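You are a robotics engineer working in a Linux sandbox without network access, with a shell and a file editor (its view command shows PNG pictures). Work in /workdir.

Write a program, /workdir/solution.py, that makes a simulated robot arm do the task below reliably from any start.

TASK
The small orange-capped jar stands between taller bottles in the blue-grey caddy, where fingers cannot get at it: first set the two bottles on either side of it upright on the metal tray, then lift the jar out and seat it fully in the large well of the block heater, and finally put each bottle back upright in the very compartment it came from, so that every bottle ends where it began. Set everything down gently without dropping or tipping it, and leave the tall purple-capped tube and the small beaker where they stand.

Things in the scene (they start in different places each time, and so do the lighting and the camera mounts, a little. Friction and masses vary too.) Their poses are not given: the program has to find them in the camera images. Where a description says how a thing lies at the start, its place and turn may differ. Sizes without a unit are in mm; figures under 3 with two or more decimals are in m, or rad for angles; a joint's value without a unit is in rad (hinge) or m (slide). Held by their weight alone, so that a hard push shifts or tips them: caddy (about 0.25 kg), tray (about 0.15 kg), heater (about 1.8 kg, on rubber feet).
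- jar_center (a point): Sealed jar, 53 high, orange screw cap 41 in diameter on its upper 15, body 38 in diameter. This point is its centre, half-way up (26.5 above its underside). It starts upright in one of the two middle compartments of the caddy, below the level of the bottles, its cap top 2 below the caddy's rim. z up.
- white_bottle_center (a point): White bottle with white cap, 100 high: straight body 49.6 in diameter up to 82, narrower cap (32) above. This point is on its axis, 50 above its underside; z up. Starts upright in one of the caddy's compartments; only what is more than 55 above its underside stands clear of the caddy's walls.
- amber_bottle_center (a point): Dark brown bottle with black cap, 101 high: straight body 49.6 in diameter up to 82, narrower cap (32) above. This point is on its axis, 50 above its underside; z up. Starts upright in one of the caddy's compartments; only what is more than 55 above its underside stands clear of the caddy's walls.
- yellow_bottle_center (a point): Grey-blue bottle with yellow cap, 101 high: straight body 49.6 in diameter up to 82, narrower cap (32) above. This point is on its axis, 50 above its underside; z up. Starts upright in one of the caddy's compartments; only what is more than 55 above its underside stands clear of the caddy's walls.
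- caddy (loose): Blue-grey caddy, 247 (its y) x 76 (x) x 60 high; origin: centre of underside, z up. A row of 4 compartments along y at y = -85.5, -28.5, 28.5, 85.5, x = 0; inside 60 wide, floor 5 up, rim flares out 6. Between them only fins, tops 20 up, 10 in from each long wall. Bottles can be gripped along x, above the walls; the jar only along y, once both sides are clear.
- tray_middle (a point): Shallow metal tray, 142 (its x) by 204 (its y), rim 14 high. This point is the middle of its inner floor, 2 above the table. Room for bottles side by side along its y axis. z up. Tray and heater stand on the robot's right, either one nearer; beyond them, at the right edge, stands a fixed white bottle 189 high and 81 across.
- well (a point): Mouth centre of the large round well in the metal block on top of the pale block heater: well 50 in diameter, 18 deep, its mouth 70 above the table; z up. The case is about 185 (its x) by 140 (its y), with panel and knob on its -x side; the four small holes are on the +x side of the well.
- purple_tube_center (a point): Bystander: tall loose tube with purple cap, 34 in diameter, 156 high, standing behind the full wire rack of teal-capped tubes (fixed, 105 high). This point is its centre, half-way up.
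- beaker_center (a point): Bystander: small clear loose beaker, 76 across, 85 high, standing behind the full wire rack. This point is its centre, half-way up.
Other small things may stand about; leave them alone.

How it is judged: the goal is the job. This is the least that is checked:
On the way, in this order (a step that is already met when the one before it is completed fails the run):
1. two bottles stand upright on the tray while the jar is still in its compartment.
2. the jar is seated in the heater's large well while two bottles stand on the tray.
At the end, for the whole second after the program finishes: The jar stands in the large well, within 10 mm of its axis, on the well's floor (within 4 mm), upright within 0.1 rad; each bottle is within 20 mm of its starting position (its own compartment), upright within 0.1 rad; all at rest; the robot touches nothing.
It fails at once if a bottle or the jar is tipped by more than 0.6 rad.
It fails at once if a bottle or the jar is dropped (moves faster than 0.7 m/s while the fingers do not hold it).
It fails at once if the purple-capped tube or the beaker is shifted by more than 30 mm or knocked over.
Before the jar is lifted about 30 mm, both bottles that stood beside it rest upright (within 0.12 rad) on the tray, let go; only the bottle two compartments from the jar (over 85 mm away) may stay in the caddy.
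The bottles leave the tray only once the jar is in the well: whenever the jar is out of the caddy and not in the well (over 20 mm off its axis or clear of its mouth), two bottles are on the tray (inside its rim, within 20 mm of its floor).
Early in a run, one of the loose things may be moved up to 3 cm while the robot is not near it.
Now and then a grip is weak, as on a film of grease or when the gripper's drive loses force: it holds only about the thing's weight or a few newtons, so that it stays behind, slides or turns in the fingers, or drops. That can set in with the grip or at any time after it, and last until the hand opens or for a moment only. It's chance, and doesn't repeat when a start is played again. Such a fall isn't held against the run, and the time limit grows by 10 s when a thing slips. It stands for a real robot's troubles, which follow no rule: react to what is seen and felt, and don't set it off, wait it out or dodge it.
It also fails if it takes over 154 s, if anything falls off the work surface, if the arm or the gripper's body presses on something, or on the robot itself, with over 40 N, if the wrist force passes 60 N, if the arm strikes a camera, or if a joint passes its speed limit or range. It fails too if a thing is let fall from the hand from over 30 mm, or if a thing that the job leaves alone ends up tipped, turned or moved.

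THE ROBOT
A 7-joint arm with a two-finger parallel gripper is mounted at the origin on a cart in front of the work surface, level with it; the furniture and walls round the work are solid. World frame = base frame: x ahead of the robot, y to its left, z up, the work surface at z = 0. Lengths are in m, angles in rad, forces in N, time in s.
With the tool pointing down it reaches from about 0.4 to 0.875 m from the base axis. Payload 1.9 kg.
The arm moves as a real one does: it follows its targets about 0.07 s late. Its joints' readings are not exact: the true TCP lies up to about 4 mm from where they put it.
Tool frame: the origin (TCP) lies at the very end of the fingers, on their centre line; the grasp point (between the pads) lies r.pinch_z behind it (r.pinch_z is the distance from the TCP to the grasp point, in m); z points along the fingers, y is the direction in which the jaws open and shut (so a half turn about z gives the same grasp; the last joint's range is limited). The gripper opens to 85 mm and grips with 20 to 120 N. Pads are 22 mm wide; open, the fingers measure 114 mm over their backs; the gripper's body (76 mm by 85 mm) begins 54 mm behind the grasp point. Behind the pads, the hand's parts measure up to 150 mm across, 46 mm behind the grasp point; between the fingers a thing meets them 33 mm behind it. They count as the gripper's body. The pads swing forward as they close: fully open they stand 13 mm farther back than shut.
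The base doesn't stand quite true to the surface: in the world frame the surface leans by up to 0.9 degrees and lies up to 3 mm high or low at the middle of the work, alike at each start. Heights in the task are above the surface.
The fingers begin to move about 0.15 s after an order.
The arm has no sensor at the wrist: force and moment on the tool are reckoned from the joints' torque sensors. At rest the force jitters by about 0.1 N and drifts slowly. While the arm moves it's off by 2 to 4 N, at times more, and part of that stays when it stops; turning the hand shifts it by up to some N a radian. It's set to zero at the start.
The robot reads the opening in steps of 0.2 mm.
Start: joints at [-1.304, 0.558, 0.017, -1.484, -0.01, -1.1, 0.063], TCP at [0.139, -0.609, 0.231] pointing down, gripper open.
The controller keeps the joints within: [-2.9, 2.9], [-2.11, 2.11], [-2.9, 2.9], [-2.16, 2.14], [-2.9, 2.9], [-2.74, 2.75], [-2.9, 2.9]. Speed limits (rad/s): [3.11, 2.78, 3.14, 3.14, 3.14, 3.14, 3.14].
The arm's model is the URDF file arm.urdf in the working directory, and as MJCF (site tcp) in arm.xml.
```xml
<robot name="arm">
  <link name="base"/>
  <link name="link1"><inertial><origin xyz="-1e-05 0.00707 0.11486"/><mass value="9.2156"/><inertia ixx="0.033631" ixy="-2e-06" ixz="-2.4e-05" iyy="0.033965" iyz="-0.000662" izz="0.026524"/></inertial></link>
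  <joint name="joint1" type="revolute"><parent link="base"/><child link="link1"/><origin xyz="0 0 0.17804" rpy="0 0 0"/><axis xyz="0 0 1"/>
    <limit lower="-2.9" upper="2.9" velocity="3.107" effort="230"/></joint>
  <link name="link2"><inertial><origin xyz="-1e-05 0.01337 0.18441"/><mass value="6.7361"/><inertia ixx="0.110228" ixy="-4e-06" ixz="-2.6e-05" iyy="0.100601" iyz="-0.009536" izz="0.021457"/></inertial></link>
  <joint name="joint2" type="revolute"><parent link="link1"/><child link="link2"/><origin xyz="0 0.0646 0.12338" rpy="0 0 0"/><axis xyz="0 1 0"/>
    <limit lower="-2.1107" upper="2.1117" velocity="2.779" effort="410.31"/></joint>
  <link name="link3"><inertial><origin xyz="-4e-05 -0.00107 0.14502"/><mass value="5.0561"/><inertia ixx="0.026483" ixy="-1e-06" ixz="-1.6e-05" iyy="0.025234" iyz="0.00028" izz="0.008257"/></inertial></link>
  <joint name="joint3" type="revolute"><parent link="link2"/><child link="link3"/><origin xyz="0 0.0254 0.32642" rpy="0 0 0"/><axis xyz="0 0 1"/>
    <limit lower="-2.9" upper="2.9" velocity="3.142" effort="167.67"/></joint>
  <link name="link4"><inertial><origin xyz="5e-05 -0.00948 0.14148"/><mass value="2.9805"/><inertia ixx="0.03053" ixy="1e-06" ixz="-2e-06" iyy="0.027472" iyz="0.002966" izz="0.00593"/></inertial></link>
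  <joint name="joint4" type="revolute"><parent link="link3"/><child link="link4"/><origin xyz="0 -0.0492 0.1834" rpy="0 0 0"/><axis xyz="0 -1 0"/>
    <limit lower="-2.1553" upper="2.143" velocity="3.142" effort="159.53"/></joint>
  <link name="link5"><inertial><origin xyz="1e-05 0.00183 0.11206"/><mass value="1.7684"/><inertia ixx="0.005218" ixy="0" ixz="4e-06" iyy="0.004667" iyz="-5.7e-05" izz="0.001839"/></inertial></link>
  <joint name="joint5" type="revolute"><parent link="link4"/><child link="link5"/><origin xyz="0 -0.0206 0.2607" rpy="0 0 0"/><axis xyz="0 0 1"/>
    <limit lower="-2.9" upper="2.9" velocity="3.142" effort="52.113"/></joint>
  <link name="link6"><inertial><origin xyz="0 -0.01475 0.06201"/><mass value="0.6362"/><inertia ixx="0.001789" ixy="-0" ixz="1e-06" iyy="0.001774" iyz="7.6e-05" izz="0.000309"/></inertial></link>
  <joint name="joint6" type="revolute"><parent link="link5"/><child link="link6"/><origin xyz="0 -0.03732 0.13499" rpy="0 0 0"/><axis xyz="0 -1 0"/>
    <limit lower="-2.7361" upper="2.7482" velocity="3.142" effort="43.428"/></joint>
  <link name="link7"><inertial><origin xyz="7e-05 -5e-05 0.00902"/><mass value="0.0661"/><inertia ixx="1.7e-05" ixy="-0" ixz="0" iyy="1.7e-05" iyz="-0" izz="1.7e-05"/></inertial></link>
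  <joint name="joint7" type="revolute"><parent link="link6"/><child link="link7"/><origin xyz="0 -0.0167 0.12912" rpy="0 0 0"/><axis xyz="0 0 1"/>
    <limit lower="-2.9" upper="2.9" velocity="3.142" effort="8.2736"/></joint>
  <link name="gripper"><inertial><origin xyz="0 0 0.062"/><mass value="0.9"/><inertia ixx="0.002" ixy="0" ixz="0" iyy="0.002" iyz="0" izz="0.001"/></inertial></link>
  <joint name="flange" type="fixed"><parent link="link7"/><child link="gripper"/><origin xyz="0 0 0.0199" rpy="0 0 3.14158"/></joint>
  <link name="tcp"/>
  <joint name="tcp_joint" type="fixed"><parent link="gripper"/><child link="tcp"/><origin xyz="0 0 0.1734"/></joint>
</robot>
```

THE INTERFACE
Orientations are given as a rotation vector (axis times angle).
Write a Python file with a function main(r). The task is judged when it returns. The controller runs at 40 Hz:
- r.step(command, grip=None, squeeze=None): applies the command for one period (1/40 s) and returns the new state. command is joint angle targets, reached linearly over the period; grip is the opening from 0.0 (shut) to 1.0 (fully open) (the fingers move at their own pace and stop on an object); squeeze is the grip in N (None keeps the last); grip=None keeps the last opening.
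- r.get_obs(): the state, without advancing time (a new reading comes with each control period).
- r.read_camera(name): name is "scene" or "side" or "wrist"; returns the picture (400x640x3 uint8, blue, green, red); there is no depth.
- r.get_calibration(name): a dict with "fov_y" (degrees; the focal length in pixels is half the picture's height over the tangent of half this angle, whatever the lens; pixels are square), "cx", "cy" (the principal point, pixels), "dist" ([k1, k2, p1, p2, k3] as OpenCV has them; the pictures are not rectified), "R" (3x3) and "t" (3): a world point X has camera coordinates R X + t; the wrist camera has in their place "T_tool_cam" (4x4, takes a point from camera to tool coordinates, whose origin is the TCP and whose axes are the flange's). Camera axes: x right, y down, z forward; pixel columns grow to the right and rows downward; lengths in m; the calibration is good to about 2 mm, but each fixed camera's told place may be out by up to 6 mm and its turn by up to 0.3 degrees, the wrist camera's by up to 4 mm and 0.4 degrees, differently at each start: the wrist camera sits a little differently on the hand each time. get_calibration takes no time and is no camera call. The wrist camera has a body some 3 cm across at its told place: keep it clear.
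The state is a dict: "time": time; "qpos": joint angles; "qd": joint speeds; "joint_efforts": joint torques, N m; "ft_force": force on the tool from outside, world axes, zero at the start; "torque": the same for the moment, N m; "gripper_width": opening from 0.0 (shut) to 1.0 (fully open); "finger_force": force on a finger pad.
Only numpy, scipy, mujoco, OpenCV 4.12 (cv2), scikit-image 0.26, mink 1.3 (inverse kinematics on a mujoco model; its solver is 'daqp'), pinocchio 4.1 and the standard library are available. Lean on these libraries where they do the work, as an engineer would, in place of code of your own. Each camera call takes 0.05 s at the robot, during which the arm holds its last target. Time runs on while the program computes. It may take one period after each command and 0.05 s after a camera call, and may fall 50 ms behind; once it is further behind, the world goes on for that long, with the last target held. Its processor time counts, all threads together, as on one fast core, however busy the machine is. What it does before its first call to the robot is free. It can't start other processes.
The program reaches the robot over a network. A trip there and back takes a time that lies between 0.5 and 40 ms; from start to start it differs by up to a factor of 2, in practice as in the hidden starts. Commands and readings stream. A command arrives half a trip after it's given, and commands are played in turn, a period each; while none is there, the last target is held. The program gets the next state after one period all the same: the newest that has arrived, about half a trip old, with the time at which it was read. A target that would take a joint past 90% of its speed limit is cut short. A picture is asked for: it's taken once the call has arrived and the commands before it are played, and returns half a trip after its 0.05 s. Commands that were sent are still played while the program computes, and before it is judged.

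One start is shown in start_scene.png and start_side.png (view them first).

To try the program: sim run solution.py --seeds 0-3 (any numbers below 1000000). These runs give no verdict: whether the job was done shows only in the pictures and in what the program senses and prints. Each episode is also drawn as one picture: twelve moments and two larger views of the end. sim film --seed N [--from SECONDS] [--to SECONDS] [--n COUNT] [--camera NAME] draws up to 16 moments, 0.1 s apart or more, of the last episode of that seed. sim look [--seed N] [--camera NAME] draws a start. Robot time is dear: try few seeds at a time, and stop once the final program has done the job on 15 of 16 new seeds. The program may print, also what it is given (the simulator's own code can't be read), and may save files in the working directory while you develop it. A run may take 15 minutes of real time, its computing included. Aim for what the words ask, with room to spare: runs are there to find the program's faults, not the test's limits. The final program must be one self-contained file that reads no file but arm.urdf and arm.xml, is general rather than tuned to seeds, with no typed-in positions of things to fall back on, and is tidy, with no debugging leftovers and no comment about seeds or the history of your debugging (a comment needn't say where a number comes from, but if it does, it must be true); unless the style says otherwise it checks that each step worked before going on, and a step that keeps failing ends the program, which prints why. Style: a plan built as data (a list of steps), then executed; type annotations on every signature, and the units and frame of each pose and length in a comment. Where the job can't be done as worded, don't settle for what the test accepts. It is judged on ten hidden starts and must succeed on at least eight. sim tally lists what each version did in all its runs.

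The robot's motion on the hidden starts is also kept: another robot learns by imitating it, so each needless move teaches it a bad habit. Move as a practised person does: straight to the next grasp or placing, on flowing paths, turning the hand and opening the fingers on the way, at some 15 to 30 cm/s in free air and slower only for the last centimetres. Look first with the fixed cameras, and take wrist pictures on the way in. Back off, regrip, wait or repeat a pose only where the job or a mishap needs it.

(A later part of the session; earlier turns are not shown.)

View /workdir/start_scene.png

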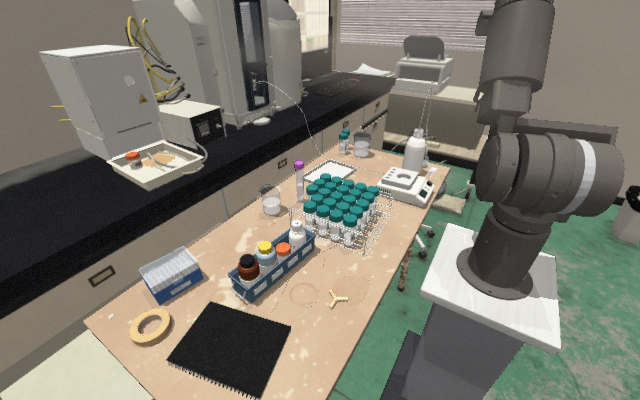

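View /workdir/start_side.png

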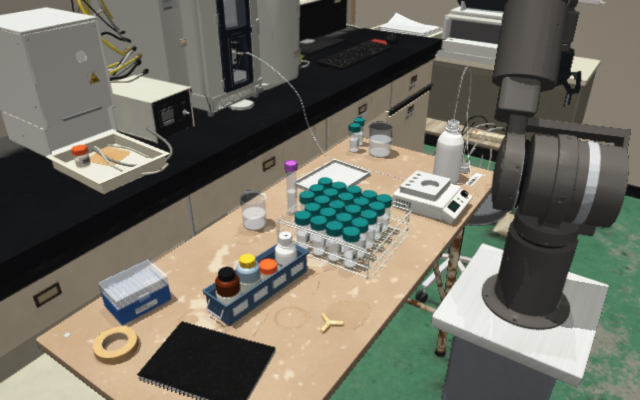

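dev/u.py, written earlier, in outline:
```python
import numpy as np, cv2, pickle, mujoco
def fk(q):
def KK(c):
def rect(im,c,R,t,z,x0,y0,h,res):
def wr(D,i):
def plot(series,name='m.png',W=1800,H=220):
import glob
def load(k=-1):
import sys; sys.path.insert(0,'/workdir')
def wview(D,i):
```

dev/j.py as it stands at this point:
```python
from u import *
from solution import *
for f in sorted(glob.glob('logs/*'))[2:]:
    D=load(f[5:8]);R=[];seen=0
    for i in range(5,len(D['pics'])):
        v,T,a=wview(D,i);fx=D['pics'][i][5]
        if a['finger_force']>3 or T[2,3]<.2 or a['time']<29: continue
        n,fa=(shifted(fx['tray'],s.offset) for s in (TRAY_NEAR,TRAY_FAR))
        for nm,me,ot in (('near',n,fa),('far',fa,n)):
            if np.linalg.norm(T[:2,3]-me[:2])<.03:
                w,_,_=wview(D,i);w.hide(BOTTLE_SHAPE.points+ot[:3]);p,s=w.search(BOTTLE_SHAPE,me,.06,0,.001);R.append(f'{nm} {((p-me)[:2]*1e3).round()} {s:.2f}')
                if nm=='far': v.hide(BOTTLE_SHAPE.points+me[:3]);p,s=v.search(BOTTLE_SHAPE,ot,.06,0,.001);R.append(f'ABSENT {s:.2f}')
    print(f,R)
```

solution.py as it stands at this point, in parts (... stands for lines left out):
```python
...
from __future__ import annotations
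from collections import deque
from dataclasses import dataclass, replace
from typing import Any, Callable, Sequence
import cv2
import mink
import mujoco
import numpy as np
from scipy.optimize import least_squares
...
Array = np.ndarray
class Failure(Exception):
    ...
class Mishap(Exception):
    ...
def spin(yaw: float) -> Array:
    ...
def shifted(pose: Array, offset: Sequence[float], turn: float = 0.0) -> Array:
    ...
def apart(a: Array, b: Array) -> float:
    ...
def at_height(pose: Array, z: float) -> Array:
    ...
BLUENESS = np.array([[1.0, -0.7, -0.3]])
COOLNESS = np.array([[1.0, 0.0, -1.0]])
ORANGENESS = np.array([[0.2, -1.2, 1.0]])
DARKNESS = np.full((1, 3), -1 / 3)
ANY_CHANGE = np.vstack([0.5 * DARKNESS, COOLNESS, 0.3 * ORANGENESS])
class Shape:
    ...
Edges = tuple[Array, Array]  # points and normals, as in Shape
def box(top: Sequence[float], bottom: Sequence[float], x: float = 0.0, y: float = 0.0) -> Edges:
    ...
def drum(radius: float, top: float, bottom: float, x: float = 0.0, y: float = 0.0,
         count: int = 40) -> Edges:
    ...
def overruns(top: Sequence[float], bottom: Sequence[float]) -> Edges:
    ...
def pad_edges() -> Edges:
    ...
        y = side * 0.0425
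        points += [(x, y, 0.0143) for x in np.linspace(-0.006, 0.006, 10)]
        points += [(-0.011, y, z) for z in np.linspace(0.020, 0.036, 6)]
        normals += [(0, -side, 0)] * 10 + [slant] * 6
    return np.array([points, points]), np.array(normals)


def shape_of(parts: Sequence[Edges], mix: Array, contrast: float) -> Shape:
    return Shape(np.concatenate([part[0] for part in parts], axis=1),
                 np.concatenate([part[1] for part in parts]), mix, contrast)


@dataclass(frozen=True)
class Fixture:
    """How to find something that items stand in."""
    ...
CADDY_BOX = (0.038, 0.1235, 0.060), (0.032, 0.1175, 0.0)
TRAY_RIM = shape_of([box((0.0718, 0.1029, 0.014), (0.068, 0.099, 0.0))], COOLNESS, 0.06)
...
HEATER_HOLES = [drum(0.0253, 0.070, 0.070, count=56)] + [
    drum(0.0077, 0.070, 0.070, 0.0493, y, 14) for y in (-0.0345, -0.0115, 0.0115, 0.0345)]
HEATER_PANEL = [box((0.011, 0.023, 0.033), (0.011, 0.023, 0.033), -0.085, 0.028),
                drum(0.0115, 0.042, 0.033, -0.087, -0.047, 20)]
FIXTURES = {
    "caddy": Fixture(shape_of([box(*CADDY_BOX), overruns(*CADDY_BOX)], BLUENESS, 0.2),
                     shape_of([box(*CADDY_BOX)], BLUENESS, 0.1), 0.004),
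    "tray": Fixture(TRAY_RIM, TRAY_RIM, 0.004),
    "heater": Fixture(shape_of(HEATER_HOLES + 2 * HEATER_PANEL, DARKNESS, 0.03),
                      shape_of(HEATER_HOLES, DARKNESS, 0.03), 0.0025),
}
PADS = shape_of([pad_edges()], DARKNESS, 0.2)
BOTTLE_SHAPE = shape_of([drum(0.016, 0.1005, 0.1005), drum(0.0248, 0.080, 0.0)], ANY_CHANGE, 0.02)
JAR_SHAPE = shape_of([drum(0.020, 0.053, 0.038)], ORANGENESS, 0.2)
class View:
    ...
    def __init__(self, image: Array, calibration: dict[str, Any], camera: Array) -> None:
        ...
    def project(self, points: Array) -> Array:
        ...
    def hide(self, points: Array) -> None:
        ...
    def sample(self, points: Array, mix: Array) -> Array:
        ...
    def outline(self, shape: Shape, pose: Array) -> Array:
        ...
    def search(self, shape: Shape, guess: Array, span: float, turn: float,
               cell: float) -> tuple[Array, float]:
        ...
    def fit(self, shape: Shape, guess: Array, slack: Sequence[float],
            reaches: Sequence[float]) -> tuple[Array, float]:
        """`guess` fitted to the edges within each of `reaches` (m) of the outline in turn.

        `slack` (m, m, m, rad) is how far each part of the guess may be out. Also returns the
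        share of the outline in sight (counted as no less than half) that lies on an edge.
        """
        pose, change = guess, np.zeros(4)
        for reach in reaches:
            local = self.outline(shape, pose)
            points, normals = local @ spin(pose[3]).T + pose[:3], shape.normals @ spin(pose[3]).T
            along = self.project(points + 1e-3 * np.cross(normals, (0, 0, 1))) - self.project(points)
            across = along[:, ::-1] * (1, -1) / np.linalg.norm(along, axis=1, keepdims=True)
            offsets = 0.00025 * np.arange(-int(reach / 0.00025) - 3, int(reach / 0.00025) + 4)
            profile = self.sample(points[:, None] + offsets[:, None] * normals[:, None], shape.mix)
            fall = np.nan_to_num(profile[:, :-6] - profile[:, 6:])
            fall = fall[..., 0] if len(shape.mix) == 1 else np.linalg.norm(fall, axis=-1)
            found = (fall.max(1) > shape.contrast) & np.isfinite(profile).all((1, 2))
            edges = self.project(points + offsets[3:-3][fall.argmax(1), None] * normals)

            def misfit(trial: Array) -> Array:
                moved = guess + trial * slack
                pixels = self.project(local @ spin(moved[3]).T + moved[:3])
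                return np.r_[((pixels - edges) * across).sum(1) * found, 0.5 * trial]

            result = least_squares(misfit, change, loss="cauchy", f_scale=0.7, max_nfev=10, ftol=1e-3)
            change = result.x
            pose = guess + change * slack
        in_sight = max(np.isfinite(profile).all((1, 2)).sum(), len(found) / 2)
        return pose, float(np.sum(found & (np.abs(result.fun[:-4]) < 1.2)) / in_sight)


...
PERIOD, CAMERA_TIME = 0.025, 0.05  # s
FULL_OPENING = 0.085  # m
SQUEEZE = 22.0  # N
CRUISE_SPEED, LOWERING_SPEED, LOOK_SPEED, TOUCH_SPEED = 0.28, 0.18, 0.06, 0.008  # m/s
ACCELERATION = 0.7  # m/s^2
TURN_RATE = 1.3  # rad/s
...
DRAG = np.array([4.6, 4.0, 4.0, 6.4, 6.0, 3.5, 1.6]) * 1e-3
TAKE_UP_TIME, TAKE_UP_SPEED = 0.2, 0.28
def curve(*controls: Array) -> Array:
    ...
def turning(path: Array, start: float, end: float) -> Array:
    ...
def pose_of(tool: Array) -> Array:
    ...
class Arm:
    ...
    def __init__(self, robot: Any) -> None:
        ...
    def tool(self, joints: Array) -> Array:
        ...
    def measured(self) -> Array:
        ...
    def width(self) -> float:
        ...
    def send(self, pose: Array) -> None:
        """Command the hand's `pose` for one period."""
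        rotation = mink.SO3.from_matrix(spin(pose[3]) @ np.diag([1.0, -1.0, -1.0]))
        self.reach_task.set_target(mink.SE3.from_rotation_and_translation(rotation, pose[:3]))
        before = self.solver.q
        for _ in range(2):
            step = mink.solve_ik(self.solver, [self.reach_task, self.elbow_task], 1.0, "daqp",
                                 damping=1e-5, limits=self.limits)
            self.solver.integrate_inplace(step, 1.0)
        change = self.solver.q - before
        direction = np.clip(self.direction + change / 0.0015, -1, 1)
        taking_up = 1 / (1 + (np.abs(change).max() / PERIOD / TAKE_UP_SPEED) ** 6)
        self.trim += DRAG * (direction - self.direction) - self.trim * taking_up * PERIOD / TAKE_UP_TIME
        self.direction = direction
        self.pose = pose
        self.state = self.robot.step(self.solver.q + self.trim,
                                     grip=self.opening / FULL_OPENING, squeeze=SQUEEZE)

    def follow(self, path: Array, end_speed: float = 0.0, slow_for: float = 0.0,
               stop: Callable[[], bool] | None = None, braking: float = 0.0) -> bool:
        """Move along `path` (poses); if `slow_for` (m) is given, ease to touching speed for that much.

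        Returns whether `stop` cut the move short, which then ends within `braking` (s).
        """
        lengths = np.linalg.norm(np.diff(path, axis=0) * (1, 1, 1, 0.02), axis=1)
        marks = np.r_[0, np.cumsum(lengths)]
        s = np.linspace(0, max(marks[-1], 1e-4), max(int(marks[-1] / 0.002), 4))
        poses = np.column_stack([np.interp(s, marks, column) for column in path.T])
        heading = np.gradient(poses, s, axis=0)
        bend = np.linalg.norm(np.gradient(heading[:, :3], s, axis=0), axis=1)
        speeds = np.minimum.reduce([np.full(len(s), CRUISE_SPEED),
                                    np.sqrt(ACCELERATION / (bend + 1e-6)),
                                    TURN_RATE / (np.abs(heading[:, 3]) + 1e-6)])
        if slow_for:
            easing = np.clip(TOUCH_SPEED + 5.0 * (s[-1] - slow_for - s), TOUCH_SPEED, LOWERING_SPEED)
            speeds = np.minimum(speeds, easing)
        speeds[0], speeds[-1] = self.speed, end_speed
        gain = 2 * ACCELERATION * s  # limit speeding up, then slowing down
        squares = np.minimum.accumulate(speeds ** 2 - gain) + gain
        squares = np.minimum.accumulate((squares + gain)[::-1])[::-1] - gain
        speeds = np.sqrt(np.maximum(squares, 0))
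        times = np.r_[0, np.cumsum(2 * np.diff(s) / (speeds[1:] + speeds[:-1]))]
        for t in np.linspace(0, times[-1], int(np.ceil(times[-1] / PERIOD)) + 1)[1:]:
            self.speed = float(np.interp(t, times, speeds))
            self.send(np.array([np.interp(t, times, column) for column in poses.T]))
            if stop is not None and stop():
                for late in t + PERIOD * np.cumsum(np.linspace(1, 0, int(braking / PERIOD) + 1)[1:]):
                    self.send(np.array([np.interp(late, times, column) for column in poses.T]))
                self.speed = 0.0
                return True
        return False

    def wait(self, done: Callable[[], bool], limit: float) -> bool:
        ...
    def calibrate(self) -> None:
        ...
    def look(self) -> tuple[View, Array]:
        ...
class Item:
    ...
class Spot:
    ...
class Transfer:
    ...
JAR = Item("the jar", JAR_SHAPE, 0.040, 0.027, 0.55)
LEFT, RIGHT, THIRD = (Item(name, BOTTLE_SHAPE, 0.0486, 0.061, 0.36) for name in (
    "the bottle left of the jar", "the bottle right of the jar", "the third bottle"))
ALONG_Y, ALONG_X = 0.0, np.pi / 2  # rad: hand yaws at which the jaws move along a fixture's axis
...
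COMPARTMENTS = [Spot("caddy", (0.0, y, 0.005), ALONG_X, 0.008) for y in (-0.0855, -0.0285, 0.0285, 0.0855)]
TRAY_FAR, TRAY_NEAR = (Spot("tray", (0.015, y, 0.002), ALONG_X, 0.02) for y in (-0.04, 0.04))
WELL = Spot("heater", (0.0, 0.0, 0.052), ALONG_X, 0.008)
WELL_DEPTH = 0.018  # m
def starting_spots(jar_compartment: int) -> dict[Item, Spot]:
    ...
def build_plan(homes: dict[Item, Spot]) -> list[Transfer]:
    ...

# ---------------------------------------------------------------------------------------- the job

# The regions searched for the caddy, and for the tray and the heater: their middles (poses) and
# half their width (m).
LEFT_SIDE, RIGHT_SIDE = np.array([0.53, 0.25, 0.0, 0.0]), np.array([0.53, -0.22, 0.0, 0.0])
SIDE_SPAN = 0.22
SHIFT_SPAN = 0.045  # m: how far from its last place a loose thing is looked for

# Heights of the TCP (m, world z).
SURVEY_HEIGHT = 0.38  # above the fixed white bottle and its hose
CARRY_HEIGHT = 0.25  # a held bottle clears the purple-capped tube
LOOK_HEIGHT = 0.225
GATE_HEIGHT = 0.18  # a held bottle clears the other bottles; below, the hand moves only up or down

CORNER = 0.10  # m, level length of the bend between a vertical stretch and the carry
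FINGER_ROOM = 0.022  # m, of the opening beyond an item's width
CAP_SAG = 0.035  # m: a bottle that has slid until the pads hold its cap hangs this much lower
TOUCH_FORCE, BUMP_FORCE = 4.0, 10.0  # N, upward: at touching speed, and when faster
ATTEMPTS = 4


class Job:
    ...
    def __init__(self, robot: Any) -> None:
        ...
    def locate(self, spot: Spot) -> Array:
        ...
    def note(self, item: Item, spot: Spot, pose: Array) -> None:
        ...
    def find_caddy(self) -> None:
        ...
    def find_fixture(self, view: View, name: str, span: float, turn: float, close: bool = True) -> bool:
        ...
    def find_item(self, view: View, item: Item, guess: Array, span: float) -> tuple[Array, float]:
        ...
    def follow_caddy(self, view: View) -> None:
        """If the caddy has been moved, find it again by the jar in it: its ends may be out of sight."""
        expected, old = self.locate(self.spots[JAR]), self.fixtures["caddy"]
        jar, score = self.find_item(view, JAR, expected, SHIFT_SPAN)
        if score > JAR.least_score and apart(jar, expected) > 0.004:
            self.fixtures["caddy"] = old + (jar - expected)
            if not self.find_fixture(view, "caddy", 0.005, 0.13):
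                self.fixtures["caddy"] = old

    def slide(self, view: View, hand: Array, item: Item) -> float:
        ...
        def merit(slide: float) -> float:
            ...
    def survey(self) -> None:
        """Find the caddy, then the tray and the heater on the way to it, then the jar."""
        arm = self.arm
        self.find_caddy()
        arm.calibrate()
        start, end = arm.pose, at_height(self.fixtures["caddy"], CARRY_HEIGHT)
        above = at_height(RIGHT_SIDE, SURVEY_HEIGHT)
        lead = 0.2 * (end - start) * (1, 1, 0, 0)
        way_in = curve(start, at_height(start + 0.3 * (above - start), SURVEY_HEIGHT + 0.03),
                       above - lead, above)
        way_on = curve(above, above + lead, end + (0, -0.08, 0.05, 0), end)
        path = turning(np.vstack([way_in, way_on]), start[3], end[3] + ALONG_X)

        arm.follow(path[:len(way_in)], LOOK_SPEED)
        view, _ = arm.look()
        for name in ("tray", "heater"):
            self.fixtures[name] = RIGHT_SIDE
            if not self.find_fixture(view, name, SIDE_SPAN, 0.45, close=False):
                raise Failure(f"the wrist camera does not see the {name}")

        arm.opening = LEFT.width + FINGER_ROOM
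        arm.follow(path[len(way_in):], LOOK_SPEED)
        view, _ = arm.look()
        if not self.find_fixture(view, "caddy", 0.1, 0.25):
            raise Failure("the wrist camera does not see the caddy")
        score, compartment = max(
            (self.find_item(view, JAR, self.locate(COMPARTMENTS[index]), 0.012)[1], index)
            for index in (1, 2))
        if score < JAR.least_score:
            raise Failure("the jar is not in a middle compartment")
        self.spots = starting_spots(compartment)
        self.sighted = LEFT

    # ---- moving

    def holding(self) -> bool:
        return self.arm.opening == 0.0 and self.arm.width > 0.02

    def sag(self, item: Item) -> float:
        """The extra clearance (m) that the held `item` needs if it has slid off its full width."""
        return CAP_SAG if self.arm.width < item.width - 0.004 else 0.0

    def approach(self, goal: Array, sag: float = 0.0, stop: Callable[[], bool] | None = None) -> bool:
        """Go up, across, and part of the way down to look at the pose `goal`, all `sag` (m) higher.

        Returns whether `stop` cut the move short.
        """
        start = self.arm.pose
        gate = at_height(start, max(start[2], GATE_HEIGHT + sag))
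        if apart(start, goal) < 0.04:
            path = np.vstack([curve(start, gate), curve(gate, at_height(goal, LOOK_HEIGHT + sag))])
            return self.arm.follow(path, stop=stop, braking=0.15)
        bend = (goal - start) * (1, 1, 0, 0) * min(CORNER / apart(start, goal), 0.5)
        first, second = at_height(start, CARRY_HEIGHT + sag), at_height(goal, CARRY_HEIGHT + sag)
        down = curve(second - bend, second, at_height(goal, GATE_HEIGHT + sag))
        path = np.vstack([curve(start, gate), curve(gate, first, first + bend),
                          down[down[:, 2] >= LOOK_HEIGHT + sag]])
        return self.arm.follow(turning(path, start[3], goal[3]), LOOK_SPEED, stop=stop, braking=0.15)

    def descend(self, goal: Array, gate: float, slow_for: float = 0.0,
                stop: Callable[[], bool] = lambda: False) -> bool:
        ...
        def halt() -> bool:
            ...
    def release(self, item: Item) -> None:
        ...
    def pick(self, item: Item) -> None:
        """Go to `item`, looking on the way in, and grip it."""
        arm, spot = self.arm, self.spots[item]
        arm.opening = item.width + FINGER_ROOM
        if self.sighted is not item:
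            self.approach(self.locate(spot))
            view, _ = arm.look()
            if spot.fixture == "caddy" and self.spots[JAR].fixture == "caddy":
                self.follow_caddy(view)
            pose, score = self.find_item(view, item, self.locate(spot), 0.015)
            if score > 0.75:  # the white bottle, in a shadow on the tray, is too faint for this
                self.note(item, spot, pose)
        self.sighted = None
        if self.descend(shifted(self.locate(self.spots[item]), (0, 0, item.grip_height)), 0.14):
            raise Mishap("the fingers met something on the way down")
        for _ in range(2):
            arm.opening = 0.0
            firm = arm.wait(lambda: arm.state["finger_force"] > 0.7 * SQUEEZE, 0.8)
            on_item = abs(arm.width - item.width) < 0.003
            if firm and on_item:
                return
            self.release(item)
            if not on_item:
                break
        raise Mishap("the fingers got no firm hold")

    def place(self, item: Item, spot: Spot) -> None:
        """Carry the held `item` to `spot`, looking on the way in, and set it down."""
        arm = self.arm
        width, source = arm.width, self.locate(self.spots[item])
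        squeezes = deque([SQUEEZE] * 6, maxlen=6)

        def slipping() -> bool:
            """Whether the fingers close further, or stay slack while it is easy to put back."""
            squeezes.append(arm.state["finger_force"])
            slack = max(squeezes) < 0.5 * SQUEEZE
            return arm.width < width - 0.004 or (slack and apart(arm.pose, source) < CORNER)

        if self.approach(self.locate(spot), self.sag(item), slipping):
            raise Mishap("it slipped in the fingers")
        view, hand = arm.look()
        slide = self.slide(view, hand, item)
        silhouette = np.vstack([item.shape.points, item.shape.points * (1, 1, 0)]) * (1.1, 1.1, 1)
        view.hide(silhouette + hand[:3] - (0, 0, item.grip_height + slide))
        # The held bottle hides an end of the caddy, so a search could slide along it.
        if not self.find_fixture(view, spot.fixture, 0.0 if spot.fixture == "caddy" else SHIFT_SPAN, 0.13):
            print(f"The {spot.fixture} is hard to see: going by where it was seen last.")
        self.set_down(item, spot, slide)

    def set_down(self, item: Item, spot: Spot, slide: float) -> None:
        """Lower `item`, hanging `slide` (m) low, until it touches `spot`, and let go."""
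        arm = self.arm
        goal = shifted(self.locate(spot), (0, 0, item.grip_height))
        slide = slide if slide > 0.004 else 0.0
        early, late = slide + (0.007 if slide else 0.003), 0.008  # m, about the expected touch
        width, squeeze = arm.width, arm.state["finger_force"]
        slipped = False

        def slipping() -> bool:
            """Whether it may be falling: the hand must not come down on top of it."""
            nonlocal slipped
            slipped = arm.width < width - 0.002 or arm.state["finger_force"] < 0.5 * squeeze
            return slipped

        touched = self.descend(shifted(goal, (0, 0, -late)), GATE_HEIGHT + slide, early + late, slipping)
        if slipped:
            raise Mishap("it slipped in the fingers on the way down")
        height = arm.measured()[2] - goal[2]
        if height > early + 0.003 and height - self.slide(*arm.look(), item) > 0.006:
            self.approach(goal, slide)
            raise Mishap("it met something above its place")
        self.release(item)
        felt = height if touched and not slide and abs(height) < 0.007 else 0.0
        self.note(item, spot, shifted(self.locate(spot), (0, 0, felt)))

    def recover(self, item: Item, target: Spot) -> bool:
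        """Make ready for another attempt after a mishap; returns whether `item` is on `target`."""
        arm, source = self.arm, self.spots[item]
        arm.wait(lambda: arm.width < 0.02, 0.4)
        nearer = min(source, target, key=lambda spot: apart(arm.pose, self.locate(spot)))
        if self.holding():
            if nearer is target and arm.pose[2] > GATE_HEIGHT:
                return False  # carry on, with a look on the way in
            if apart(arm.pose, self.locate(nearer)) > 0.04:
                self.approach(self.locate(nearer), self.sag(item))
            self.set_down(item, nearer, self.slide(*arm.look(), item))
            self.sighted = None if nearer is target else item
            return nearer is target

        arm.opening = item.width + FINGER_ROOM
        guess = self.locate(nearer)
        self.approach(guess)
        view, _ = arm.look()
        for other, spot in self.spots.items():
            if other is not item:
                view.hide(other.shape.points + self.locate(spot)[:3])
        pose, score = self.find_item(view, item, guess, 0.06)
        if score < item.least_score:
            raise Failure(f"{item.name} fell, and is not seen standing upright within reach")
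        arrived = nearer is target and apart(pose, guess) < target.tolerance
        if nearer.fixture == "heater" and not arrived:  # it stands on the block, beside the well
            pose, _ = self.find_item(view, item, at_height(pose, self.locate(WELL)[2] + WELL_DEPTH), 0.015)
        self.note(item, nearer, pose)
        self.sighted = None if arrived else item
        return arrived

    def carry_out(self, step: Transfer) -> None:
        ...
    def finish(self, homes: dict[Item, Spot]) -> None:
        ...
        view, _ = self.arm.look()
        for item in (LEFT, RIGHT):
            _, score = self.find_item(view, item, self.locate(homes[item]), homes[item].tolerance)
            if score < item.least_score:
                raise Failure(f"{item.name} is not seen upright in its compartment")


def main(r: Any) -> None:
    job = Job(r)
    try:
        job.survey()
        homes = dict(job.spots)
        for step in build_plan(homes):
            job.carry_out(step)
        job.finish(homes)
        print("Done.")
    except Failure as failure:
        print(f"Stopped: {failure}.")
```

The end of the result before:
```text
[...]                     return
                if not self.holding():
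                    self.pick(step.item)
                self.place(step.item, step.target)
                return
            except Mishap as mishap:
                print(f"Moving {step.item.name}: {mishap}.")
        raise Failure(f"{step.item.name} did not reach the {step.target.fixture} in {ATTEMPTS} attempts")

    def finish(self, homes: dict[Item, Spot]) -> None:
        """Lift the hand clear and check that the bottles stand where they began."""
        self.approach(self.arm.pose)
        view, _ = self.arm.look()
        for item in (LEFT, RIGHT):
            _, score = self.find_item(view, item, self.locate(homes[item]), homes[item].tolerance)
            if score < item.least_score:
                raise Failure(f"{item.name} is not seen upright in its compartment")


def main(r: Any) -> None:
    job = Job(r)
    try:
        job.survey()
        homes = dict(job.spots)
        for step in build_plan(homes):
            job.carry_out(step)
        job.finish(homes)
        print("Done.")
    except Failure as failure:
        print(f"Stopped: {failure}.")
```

```bash
cd /workdir; python - <<'E'
s=open('solution.py').read()
def rep(a,b):
    global s
    assert a in s,a
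    s=s.replace(a,b)
rep('''            slipped = arm.width < width - 0.002 or arm.state["finger_force"] < 0.5 * squeeze
''','''            slipped = (not self.holding() or arm.width < width - 0.002
                       or arm.state["finger_force"] < 0.5 * squeeze)
''')
rep('''            if spot.fixture == "caddy" and self.spots[JAR].fixture == "caddy":
                self.follow_caddy(view)
''','''            if spot.fixture != "caddy":
                self.find_fixture(view, spot.fixture, SHIFT_SPAN, SHIFT_TURN)
            elif self.spots[JAR].fixture == "caddy":
                self.follow_caddy(view)
''')
rep("SHIFT_SPAN = 0.045  # m: how far","SHIFT_SPAN, SHIFT_TURN = 0.045, 0.13  # m, rad: how far")
rep('"caddy", 0.005, 0.13)','"caddy", 0.005, SHIFT_TURN)')
rep('''        if not self.find_fixture(view, spot.fixture, 0.0 if spot.fixture == "caddy" else SHIFT_SPAN, 0.13):''','''        span = 0.0 if spot.fixture == "caddy" else SHIFT_SPAN
        if not self.find_fixture(view, spot.fixture, span, SHIFT_TURN):''')
rep('''only up or down
''','''only up or down
EMPTY_GATE_HEIGHT = 0.14  # the same for the empty hand on its way down
''')
rep('''        if self.descend(shifted(self.locate(self.spots[item]), (0, 0, item.grip_height)), 0.14):''','''        goal = shifted(self.locate(self.spots[item]), (0, 0, item.grip_height))
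        if self.descend(goal, EMPTY_GATE_HEIGHT):''')
rep("FINGER_ROOM = ","OVERHEAD = 0.04  # m, level distance within which the hand counts as over a spot\nFINGER_ROOM = ")
rep("apart(start, goal) < 0.04","apart(start, goal) < OVERHEAD")
rep("self.locate(nearer)) > 0.04","self.locate(nearer)) > OVERHEAD")
rep('''    def holding(self) -> bool:
''','''    def holding(self) -> bool:
        """Whether something keeps the closing fingers apart."""
''')
rep('''contrast: float) -> Shape:
''','''contrast: float) -> Shape:
    """One outline made of several `parts`."""
''')
rep('''def main(r: Any) -> None:
''','''def main(r: Any) -> None:
    """Survey the scene, build the plan and carry it out."""
''')
rep("        lengths = np.linalg.norm(np.diff(path, axis=0) * (1, 1, 1, 0.02), axis=1)\n","        lengths = np.linalg.norm(np.diff(path, axis=0) * (1, 1, 1, 0.02), axis=1)  # m; 0.02 m per rad\n")
rep("        direction = np.clip(self.direction + change / 0.0015, -1, 1)\n","        # When a joint reverses, lead it by its drag until the controller has taken that up.\n        direction = np.clip(self.direction + change / 0.0015, -1, 1)\n")
rep('''        width, squeeze = arm.width, arm.state["finger_force"]
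''','''        width, squeeze = arm.width, arm.state["finger_force"]  # m, N
''')
rep("        height = arm.measured()[2] - goal[2]\n","        height = arm.measured()[2] - goal[2]  # m, above the expected touch\n")
rep('''        self.note(item, spot, shifted(self.locate(spot), (0, 0, felt)))''','''        self.note(item, spot, shifted(self.locate(spot), (0, 0, felt)))''')
rep("        felt = height if touched and not slide and abs(height) < 0.007 else 0.0\n","        felt = height if touched and not slide and abs(height) < 0.007 else 0.0  # m, for the next grip\n")
rep("        lead = 0.2 * (end - start) * (1, 1, 0, 0)\n","        lead = 0.2 * (end - start) * (1, 1, 0, 0)  # m, world: the direction of travel at `above`\n")
open('solution.py','w').write(s)
E
cat > dev/j.py <<'E'
from u import *
from solution import *
for k,j in (('007',2),('008',2),('009',1),('010',2)):
    D=load(k);J=Job.__new__(Job);c=D['pics'][5][5]['caddy'];v,T,a=wview(D,6);J.levelled={'caddy'}
    J.fixtures={'caddy':c};j=max((1,2),key=lambda i:J.find_item(v,JAR,J.locate(COMPARTMENTS[i]),.01)[1]);J.spots=starting_spots(j);E=[]
    for t in range(8):
        J.fixtures={'caddy':c+[.03*np.cos(t*.785),.03*np.sin(t*.785),0,.1*np.cos(t*2)]};J.follow_caddy(v);E.append((J.fixtures['caddy']-c)*1e3)
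    print(k,np.abs(E).max(0))
E
python dev/j.py; sim run solution.py --seeds 100-103
```

```text
007 [0.8581 0.0821 0.     1.8596]
008 [0.4136 0.1007 0.     0.5407]
009 [0.1656 0.4574 0.     1.2905]
010 [0.7833 0.2157 0.     1.2152]
seed 100: ran (51.27 s, 0.1 s of it while the program computed)
  peaks (forces smoothed over 0.04 s; joint_speed as a share of its limit): {'wrist_N': 22.78, 'joint_speed': 0.55}
  printed:
    Done.
seed 101: ran (53.24 s, 0.08 s of it while the program computed)
  peaks (forces smoothed over 0.04 s; joint_speed as a share of its limit): {'wrist_N': 16.14, 'joint_speed': 0.51}
  printed:
    Done.
seed 102: ran (53.15 s, 0.07 s of it while the program computed)
  peaks (forces smoothed over 0.04 s; joint_speed as a share of its limit): {'wrist_N': 20.28, 'joint_speed': 0.48}
  printed:
    Done.
seed 103: ran (52.03 s, 0.09 s of it while the program computed)
  peaks (forces smoothed over 0.04 s; joint_speed as a share of its limit): {'wrist_N': 22.68, 'joint_speed': 0.39}
  printed:
    Done.
seed 100 drawn, picture: /workdir/pics/film_36_100.png
seed 101 drawn, picture: /workdir/pics/film_36_101.png
seed 102 drawn, picture: /workdir/pics/film_36_102.png
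seed 103 drawn, picture: /workdir/pics/film_36_103.png
4 run
```

```bash
cd /workdir; sim run solution.py --seeds 104-107 | grep -v drawn; cat > dev/ends.py <<'E'
import cv2,sys,glob,os,numpy as np
R=[]
for s in range(int(sys.argv[1]),int(sys.argv[2])+1):
    im=cv2.imread(max(glob.glob(f'/workdir/pics/film_*_{s}.png'),key=os.path.getmtime))
    a=cv2.resize(im[0:225,0:300][65:190,75:235],(448,350),interpolation=cv2.INTER_CUBIC);cv2.putText(a,f'{s} start',(5,25),0,.8,(0,255,255),2)
    R.append(np.hstack([a[:,100:],im[720:1070,220:440],im[770:1120,760:1130]]))
cv2.imwrite('/workdir/m.png',np.vstack([np.hstack(R[i:i+2]) for i in range(0,len(R),2)]))
E
python dev/ends.py 100 107
```

View /workdir/m.png

```text
seed 104: ran (54.58 s, 0.07 s of it while the program computed)
  peaks (forces smoothed over 0.04 s; joint_speed as a share of its limit): {'wrist_N': 16.43, 'joint_speed': 0.5}
  printed:
    Moving the jar: it slipped in the fingers.
    Done.
seed 105: ran (51.36 s, 0.07 s of it while the program computed)
  peaks (forces smoothed over 0.04 s; joint_speed as a share of its limit): {'wrist_N': 16.79, 'joint_speed': 0.49}
  printed:
    Done.
seed 106: ran (53.02 s, 0.09 s of it while the program computed)
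  peaks (forces smoothed over 0.04 s; joint_speed as a share of its limit): {'wrist_N': 28.89, 'joint_speed': 0.55}
  printed:
    The heater is hard to see: going by where it was seen last.
    Moving the jar: it met something above its place.
    Done.
seed 107: ran (52.84 s, 0.07 s of it while the program computed)
  peaks (forces smoothed over 0.04 s; joint_speed as a share of its limit): {'wrist_N': 28.76, 'joint_speed': 0.51}
  printed:
    Done.
4 run
```

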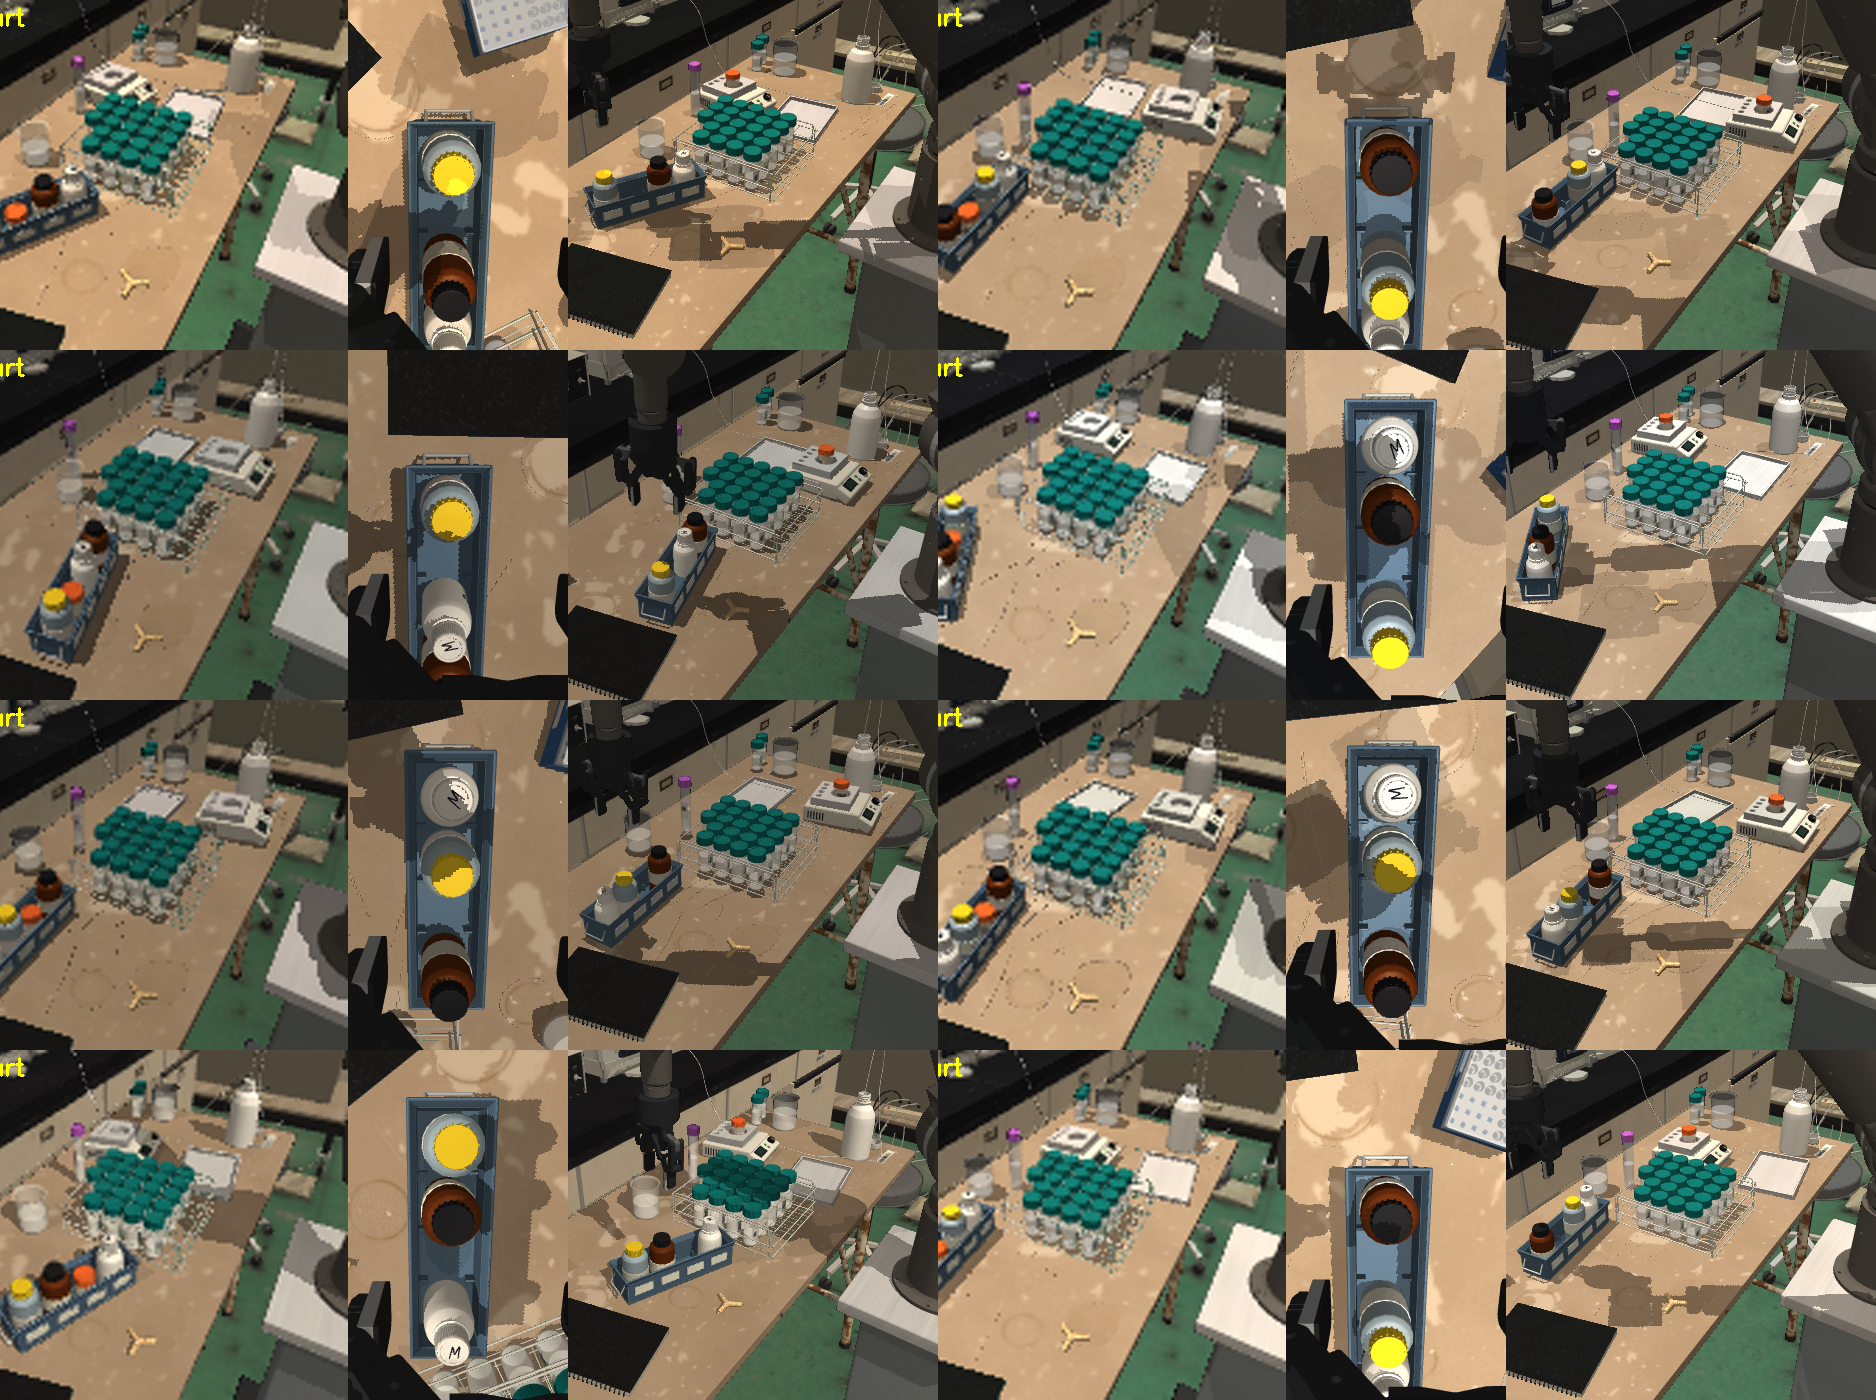

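```bash
cd /workdir; sim run dev/wrap.py --seeds 106 | grep -v item; python - <<'E'
import sys;sys.path.insert(0,'dev')
from u import *
from solution import *
D=load(-1);out=[]
for i,p in enumerate(D['pics']):
    if i==3 or (i>4 and p[3]['finger_force']>5 and p[3]['gripper_width']<.5):
        v,T,a=wview(D,i);h=D['pics'][-1][5]['heater'];o=cv2.resize(p[1],None,fx=3,fy=3,interpolation=cv2.INTER_CUBIC)
        for q in v.project(v.outline(FIXTURES['heater'].rough,h)@spin(h[3]).T+h[:3]): cv2.circle(o,tuple(((q+.5)*3).astype(int)),1,(0,0,255),-1)
        c=(v.project(h[:3]+[0,0,.07])*3).astype(int);out.append(cv2.getRectSubPix(o,(800,600),(float(c[0]),float(c[1]))))
while len(out)%2: out.append(0*out[0])
cv2.imwrite('m.png',np.vstack([np.hstack(out[i:i+2]) for i in range(0,len(out),2)]))
E
```

View /workdir/m.png

```text
seed 106: ran (52.98 s, 0.08 s of it while the program computed)
  peaks (forces smoothed over 0.04 s; joint_speed as a share of its limit): {'wrist_N': 29.32, 'joint_speed': 0.55}
  printed:
    log 016_94467
      2.8 tray True [ 0.3836 -0.2251  0.      0.1422] share 1.00
      2.8 heater True [ 0.631  -0.2195  0.      0.1409] share 1.00
      5.2 caddy True [ 0.4497  0.2857 -0.0002 -0.3882] share 0.97
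      9.7 tray True [ 0.3803 -0.2276 -0.0025  0.1425] share 1.00
     11.7   touch True [-0.1 -0.3 -1.1]
     18.4 tray True [ 0.3794 -0.2266 -0.0025  0.1407] share 1.00
     20.3   touch True [-0.4  0.1 -0.1]
     28.2 heater False [ 0.631  -0.2195  0.      0.1409] share 0.39
    The heater is hard to see: going by where it was seen last.
     29.3   touch True [ 0.4 -1.7 11.8]
    Moving the jar: it met something above its place.
     30.8 heater True [ 0.6378 -0.2439 -0.0062  0.1563] share 0.92
     32.8   touch True [-0.  -0.8 -0.5]
     35.0 tray True [ 0.3809 -0.2276 -0.0025  0.1431] share 0.97
            slide -6
     38.8 caddy True [ 0.4499  0.2854 -0.0002 -0.3877] share 1.00
     40.8   touch True [ 0.3 -0.1 -1.6]
     43.8 tray True [ 0.3804 -0.2265 -0.0025  0.1426] share 1.00
     48.3 caddy True [ 0.4497  0.2861 -0.0002 -0.388 ] share 0.93
     50.3   touch True [-0.1  0.4 -1.4]
    Done.
seed 106 drawn, picture: /workdir/pics/film_41_106.png
1 run
```

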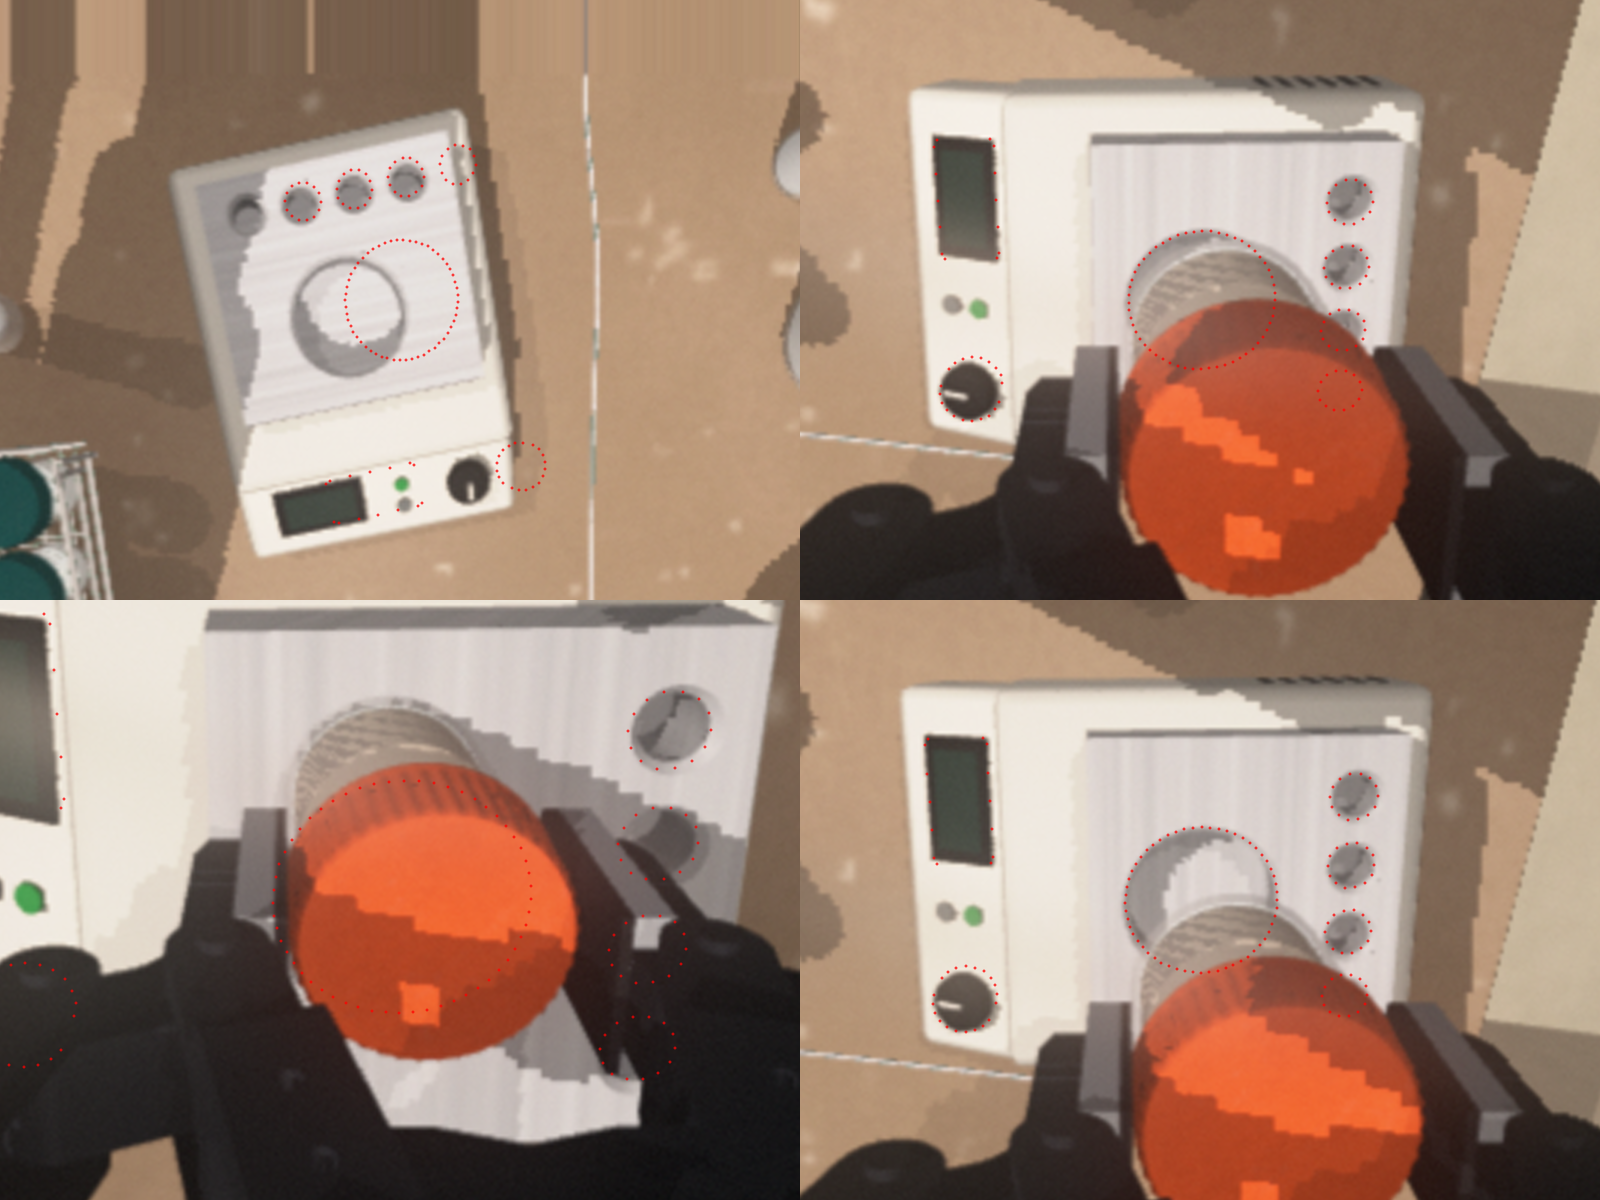

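```bash
cd /workdir; python - <<'E'
s=open('solution.py').read()
def rep(a,b):
    global s
    assert a in s,a
    s=s.replace(a,b)
rep("(counted as no less than half)","(counted as no less than a third)")
rep("len(found) / 2)","len(found) / 3)")
rep('''        self.set_down(item, spot, slide)
''','''        if spot.fixture == "tray":  # the heater beside it is in plain view now, but not behind the jar
            self.find_fixture(view, "heater", SHIFT_SPAN, SHIFT_TURN, close=False)
        self.set_down(item, spot, slide)
''')
open('solution.py','w').write(s)
E
cat > dev/j.py <<'E'
from u import *
from solution import *
import solution
fit=View.fit
def f2(s,*a):
    o=fit(s,*a);solution.sh=o[1];return o
View.fit=f2
for k in ('002','004','006','007','008','009','010','016'):
    D=load(k);J=Job.__new__(Job);fx=D['pics'][-1][5];h=fx['heater'];J.levelled=set()
    for i in range(5,len(D['pics'])):
        v,T,a=wview(D,i)
        if a['finger_force']<5 or T[2,3]<.2 or T[1,3]>0: continue
        hidef(v,T,a) if 0 else 0
        fin=np.array([(x,a['gripper_width']*.0425+y,z) for x in (-.011,.011) for y in (0,.012) for z in (-.004,-.06)])
        for sd in (1,-1): v.hide((fin*(1,sd,1))@T[:3,:3].T+T[:3,3])
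        it=JAR if a['gripper_width']<.5 else LEFT;v.hide(np.vstack([it.shape.points,it.shape.points*(1,1,0)])*(1.1,1.1,1)+T[:3,3]-(0,0,it.grip_height));E=[]
        for t in range(8):
            J.fixtures={'heater':at_height(h,0)+[.03*np.cos(t*.785),.03*np.sin(t*.785),0,.08*np.cos(t*2)]};J.levelled=set();ok=J.find_fixture(v,'heater',SHIFT_SPAN,SHIFT_TURN,it is JAR);E.append(np.r_[(J.fixtures['heater']-h)*1e3*ok,ok,solution.sh])
        E=np.array(E);print(k,i,it.name[:10],np.abs(E[:,:4]).max(0).round(1),E[:,4].mean(),E[:,5].min().round(2))
E
python dev/j.py
```

```text
002 6 the bottle [4.7 2.  3.6 7.8] 1.0 0.67
002 10 the bottle [5.  0.2 3.6 3.1] 1.0 0.62
002 14 the jar [0.2 0.2 0.8 5.3] 1.0 0.83
004 6 the bottle [ 6.1  0.3  4.1 19.1] 0.25 0.44
004 10 the bottle [8.5 2.4 4.1 1.7] 0.125 0.46
004 14 the jar [ 0.1  0.2  1.6 11.7] 1.0 0.78
006 6 the bottle [ 7.4  1.1  7.1 22.6] 1.0 0.62
006 10 the bottle [6.3 1.4 7.1 4.5] 1.0 0.76
006 14 the jar [0.2 0.1 0.5 8.3] 1.0 0.93
007 5 the bottle [ 9.3  3.3  5.9 39.8] 0.875 0.54
007 7 the bottle [0. 0. 0. 0.] 0.0 0.41
007 9 the jar [ 0.2  0.9  4.1 47.9] 1.0 0.82
008 5 the bottle [ 5.2  3.8  3.4 22. ] 1.0 0.65
008 7 the bottle [ 5.4  1.8  3.4 21. ] 1.0 0.72
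008 9 the jar [0.  0.1 0.4 1.4] 1.0 0.87
009 5 the bottle [ 6.3  1.1  5.9 37.3] 1.0 0.71
009 7 the bottle [ 5.4  1.3  5.9 27.5] 1.0 0.64
009 10 the jar [0.1 0.1 0.6 1.5] 1.0 0.93
010 5 the bottle [  8.3   1.2   6.  219.3] 0.75 0.48
010 7 the bottle [  8.2   1.9   6.  196.1] 1.0 0.55
010 9 the jar [0.2 0.1 0.7 3.3] 1.0 0.88
016 5 the bottle [ 9.2  1.   6.2 15.5] 0.75 0.51
016 7 the bottle [0. 0. 0. 0.] 0.0 0.38
016 9 the jar [ 2.9  3.7  4.1 41.4] 1.0 0.56
016 11 the jar [0.3 0.1 1.3 5.4] 1.0 0.84
```

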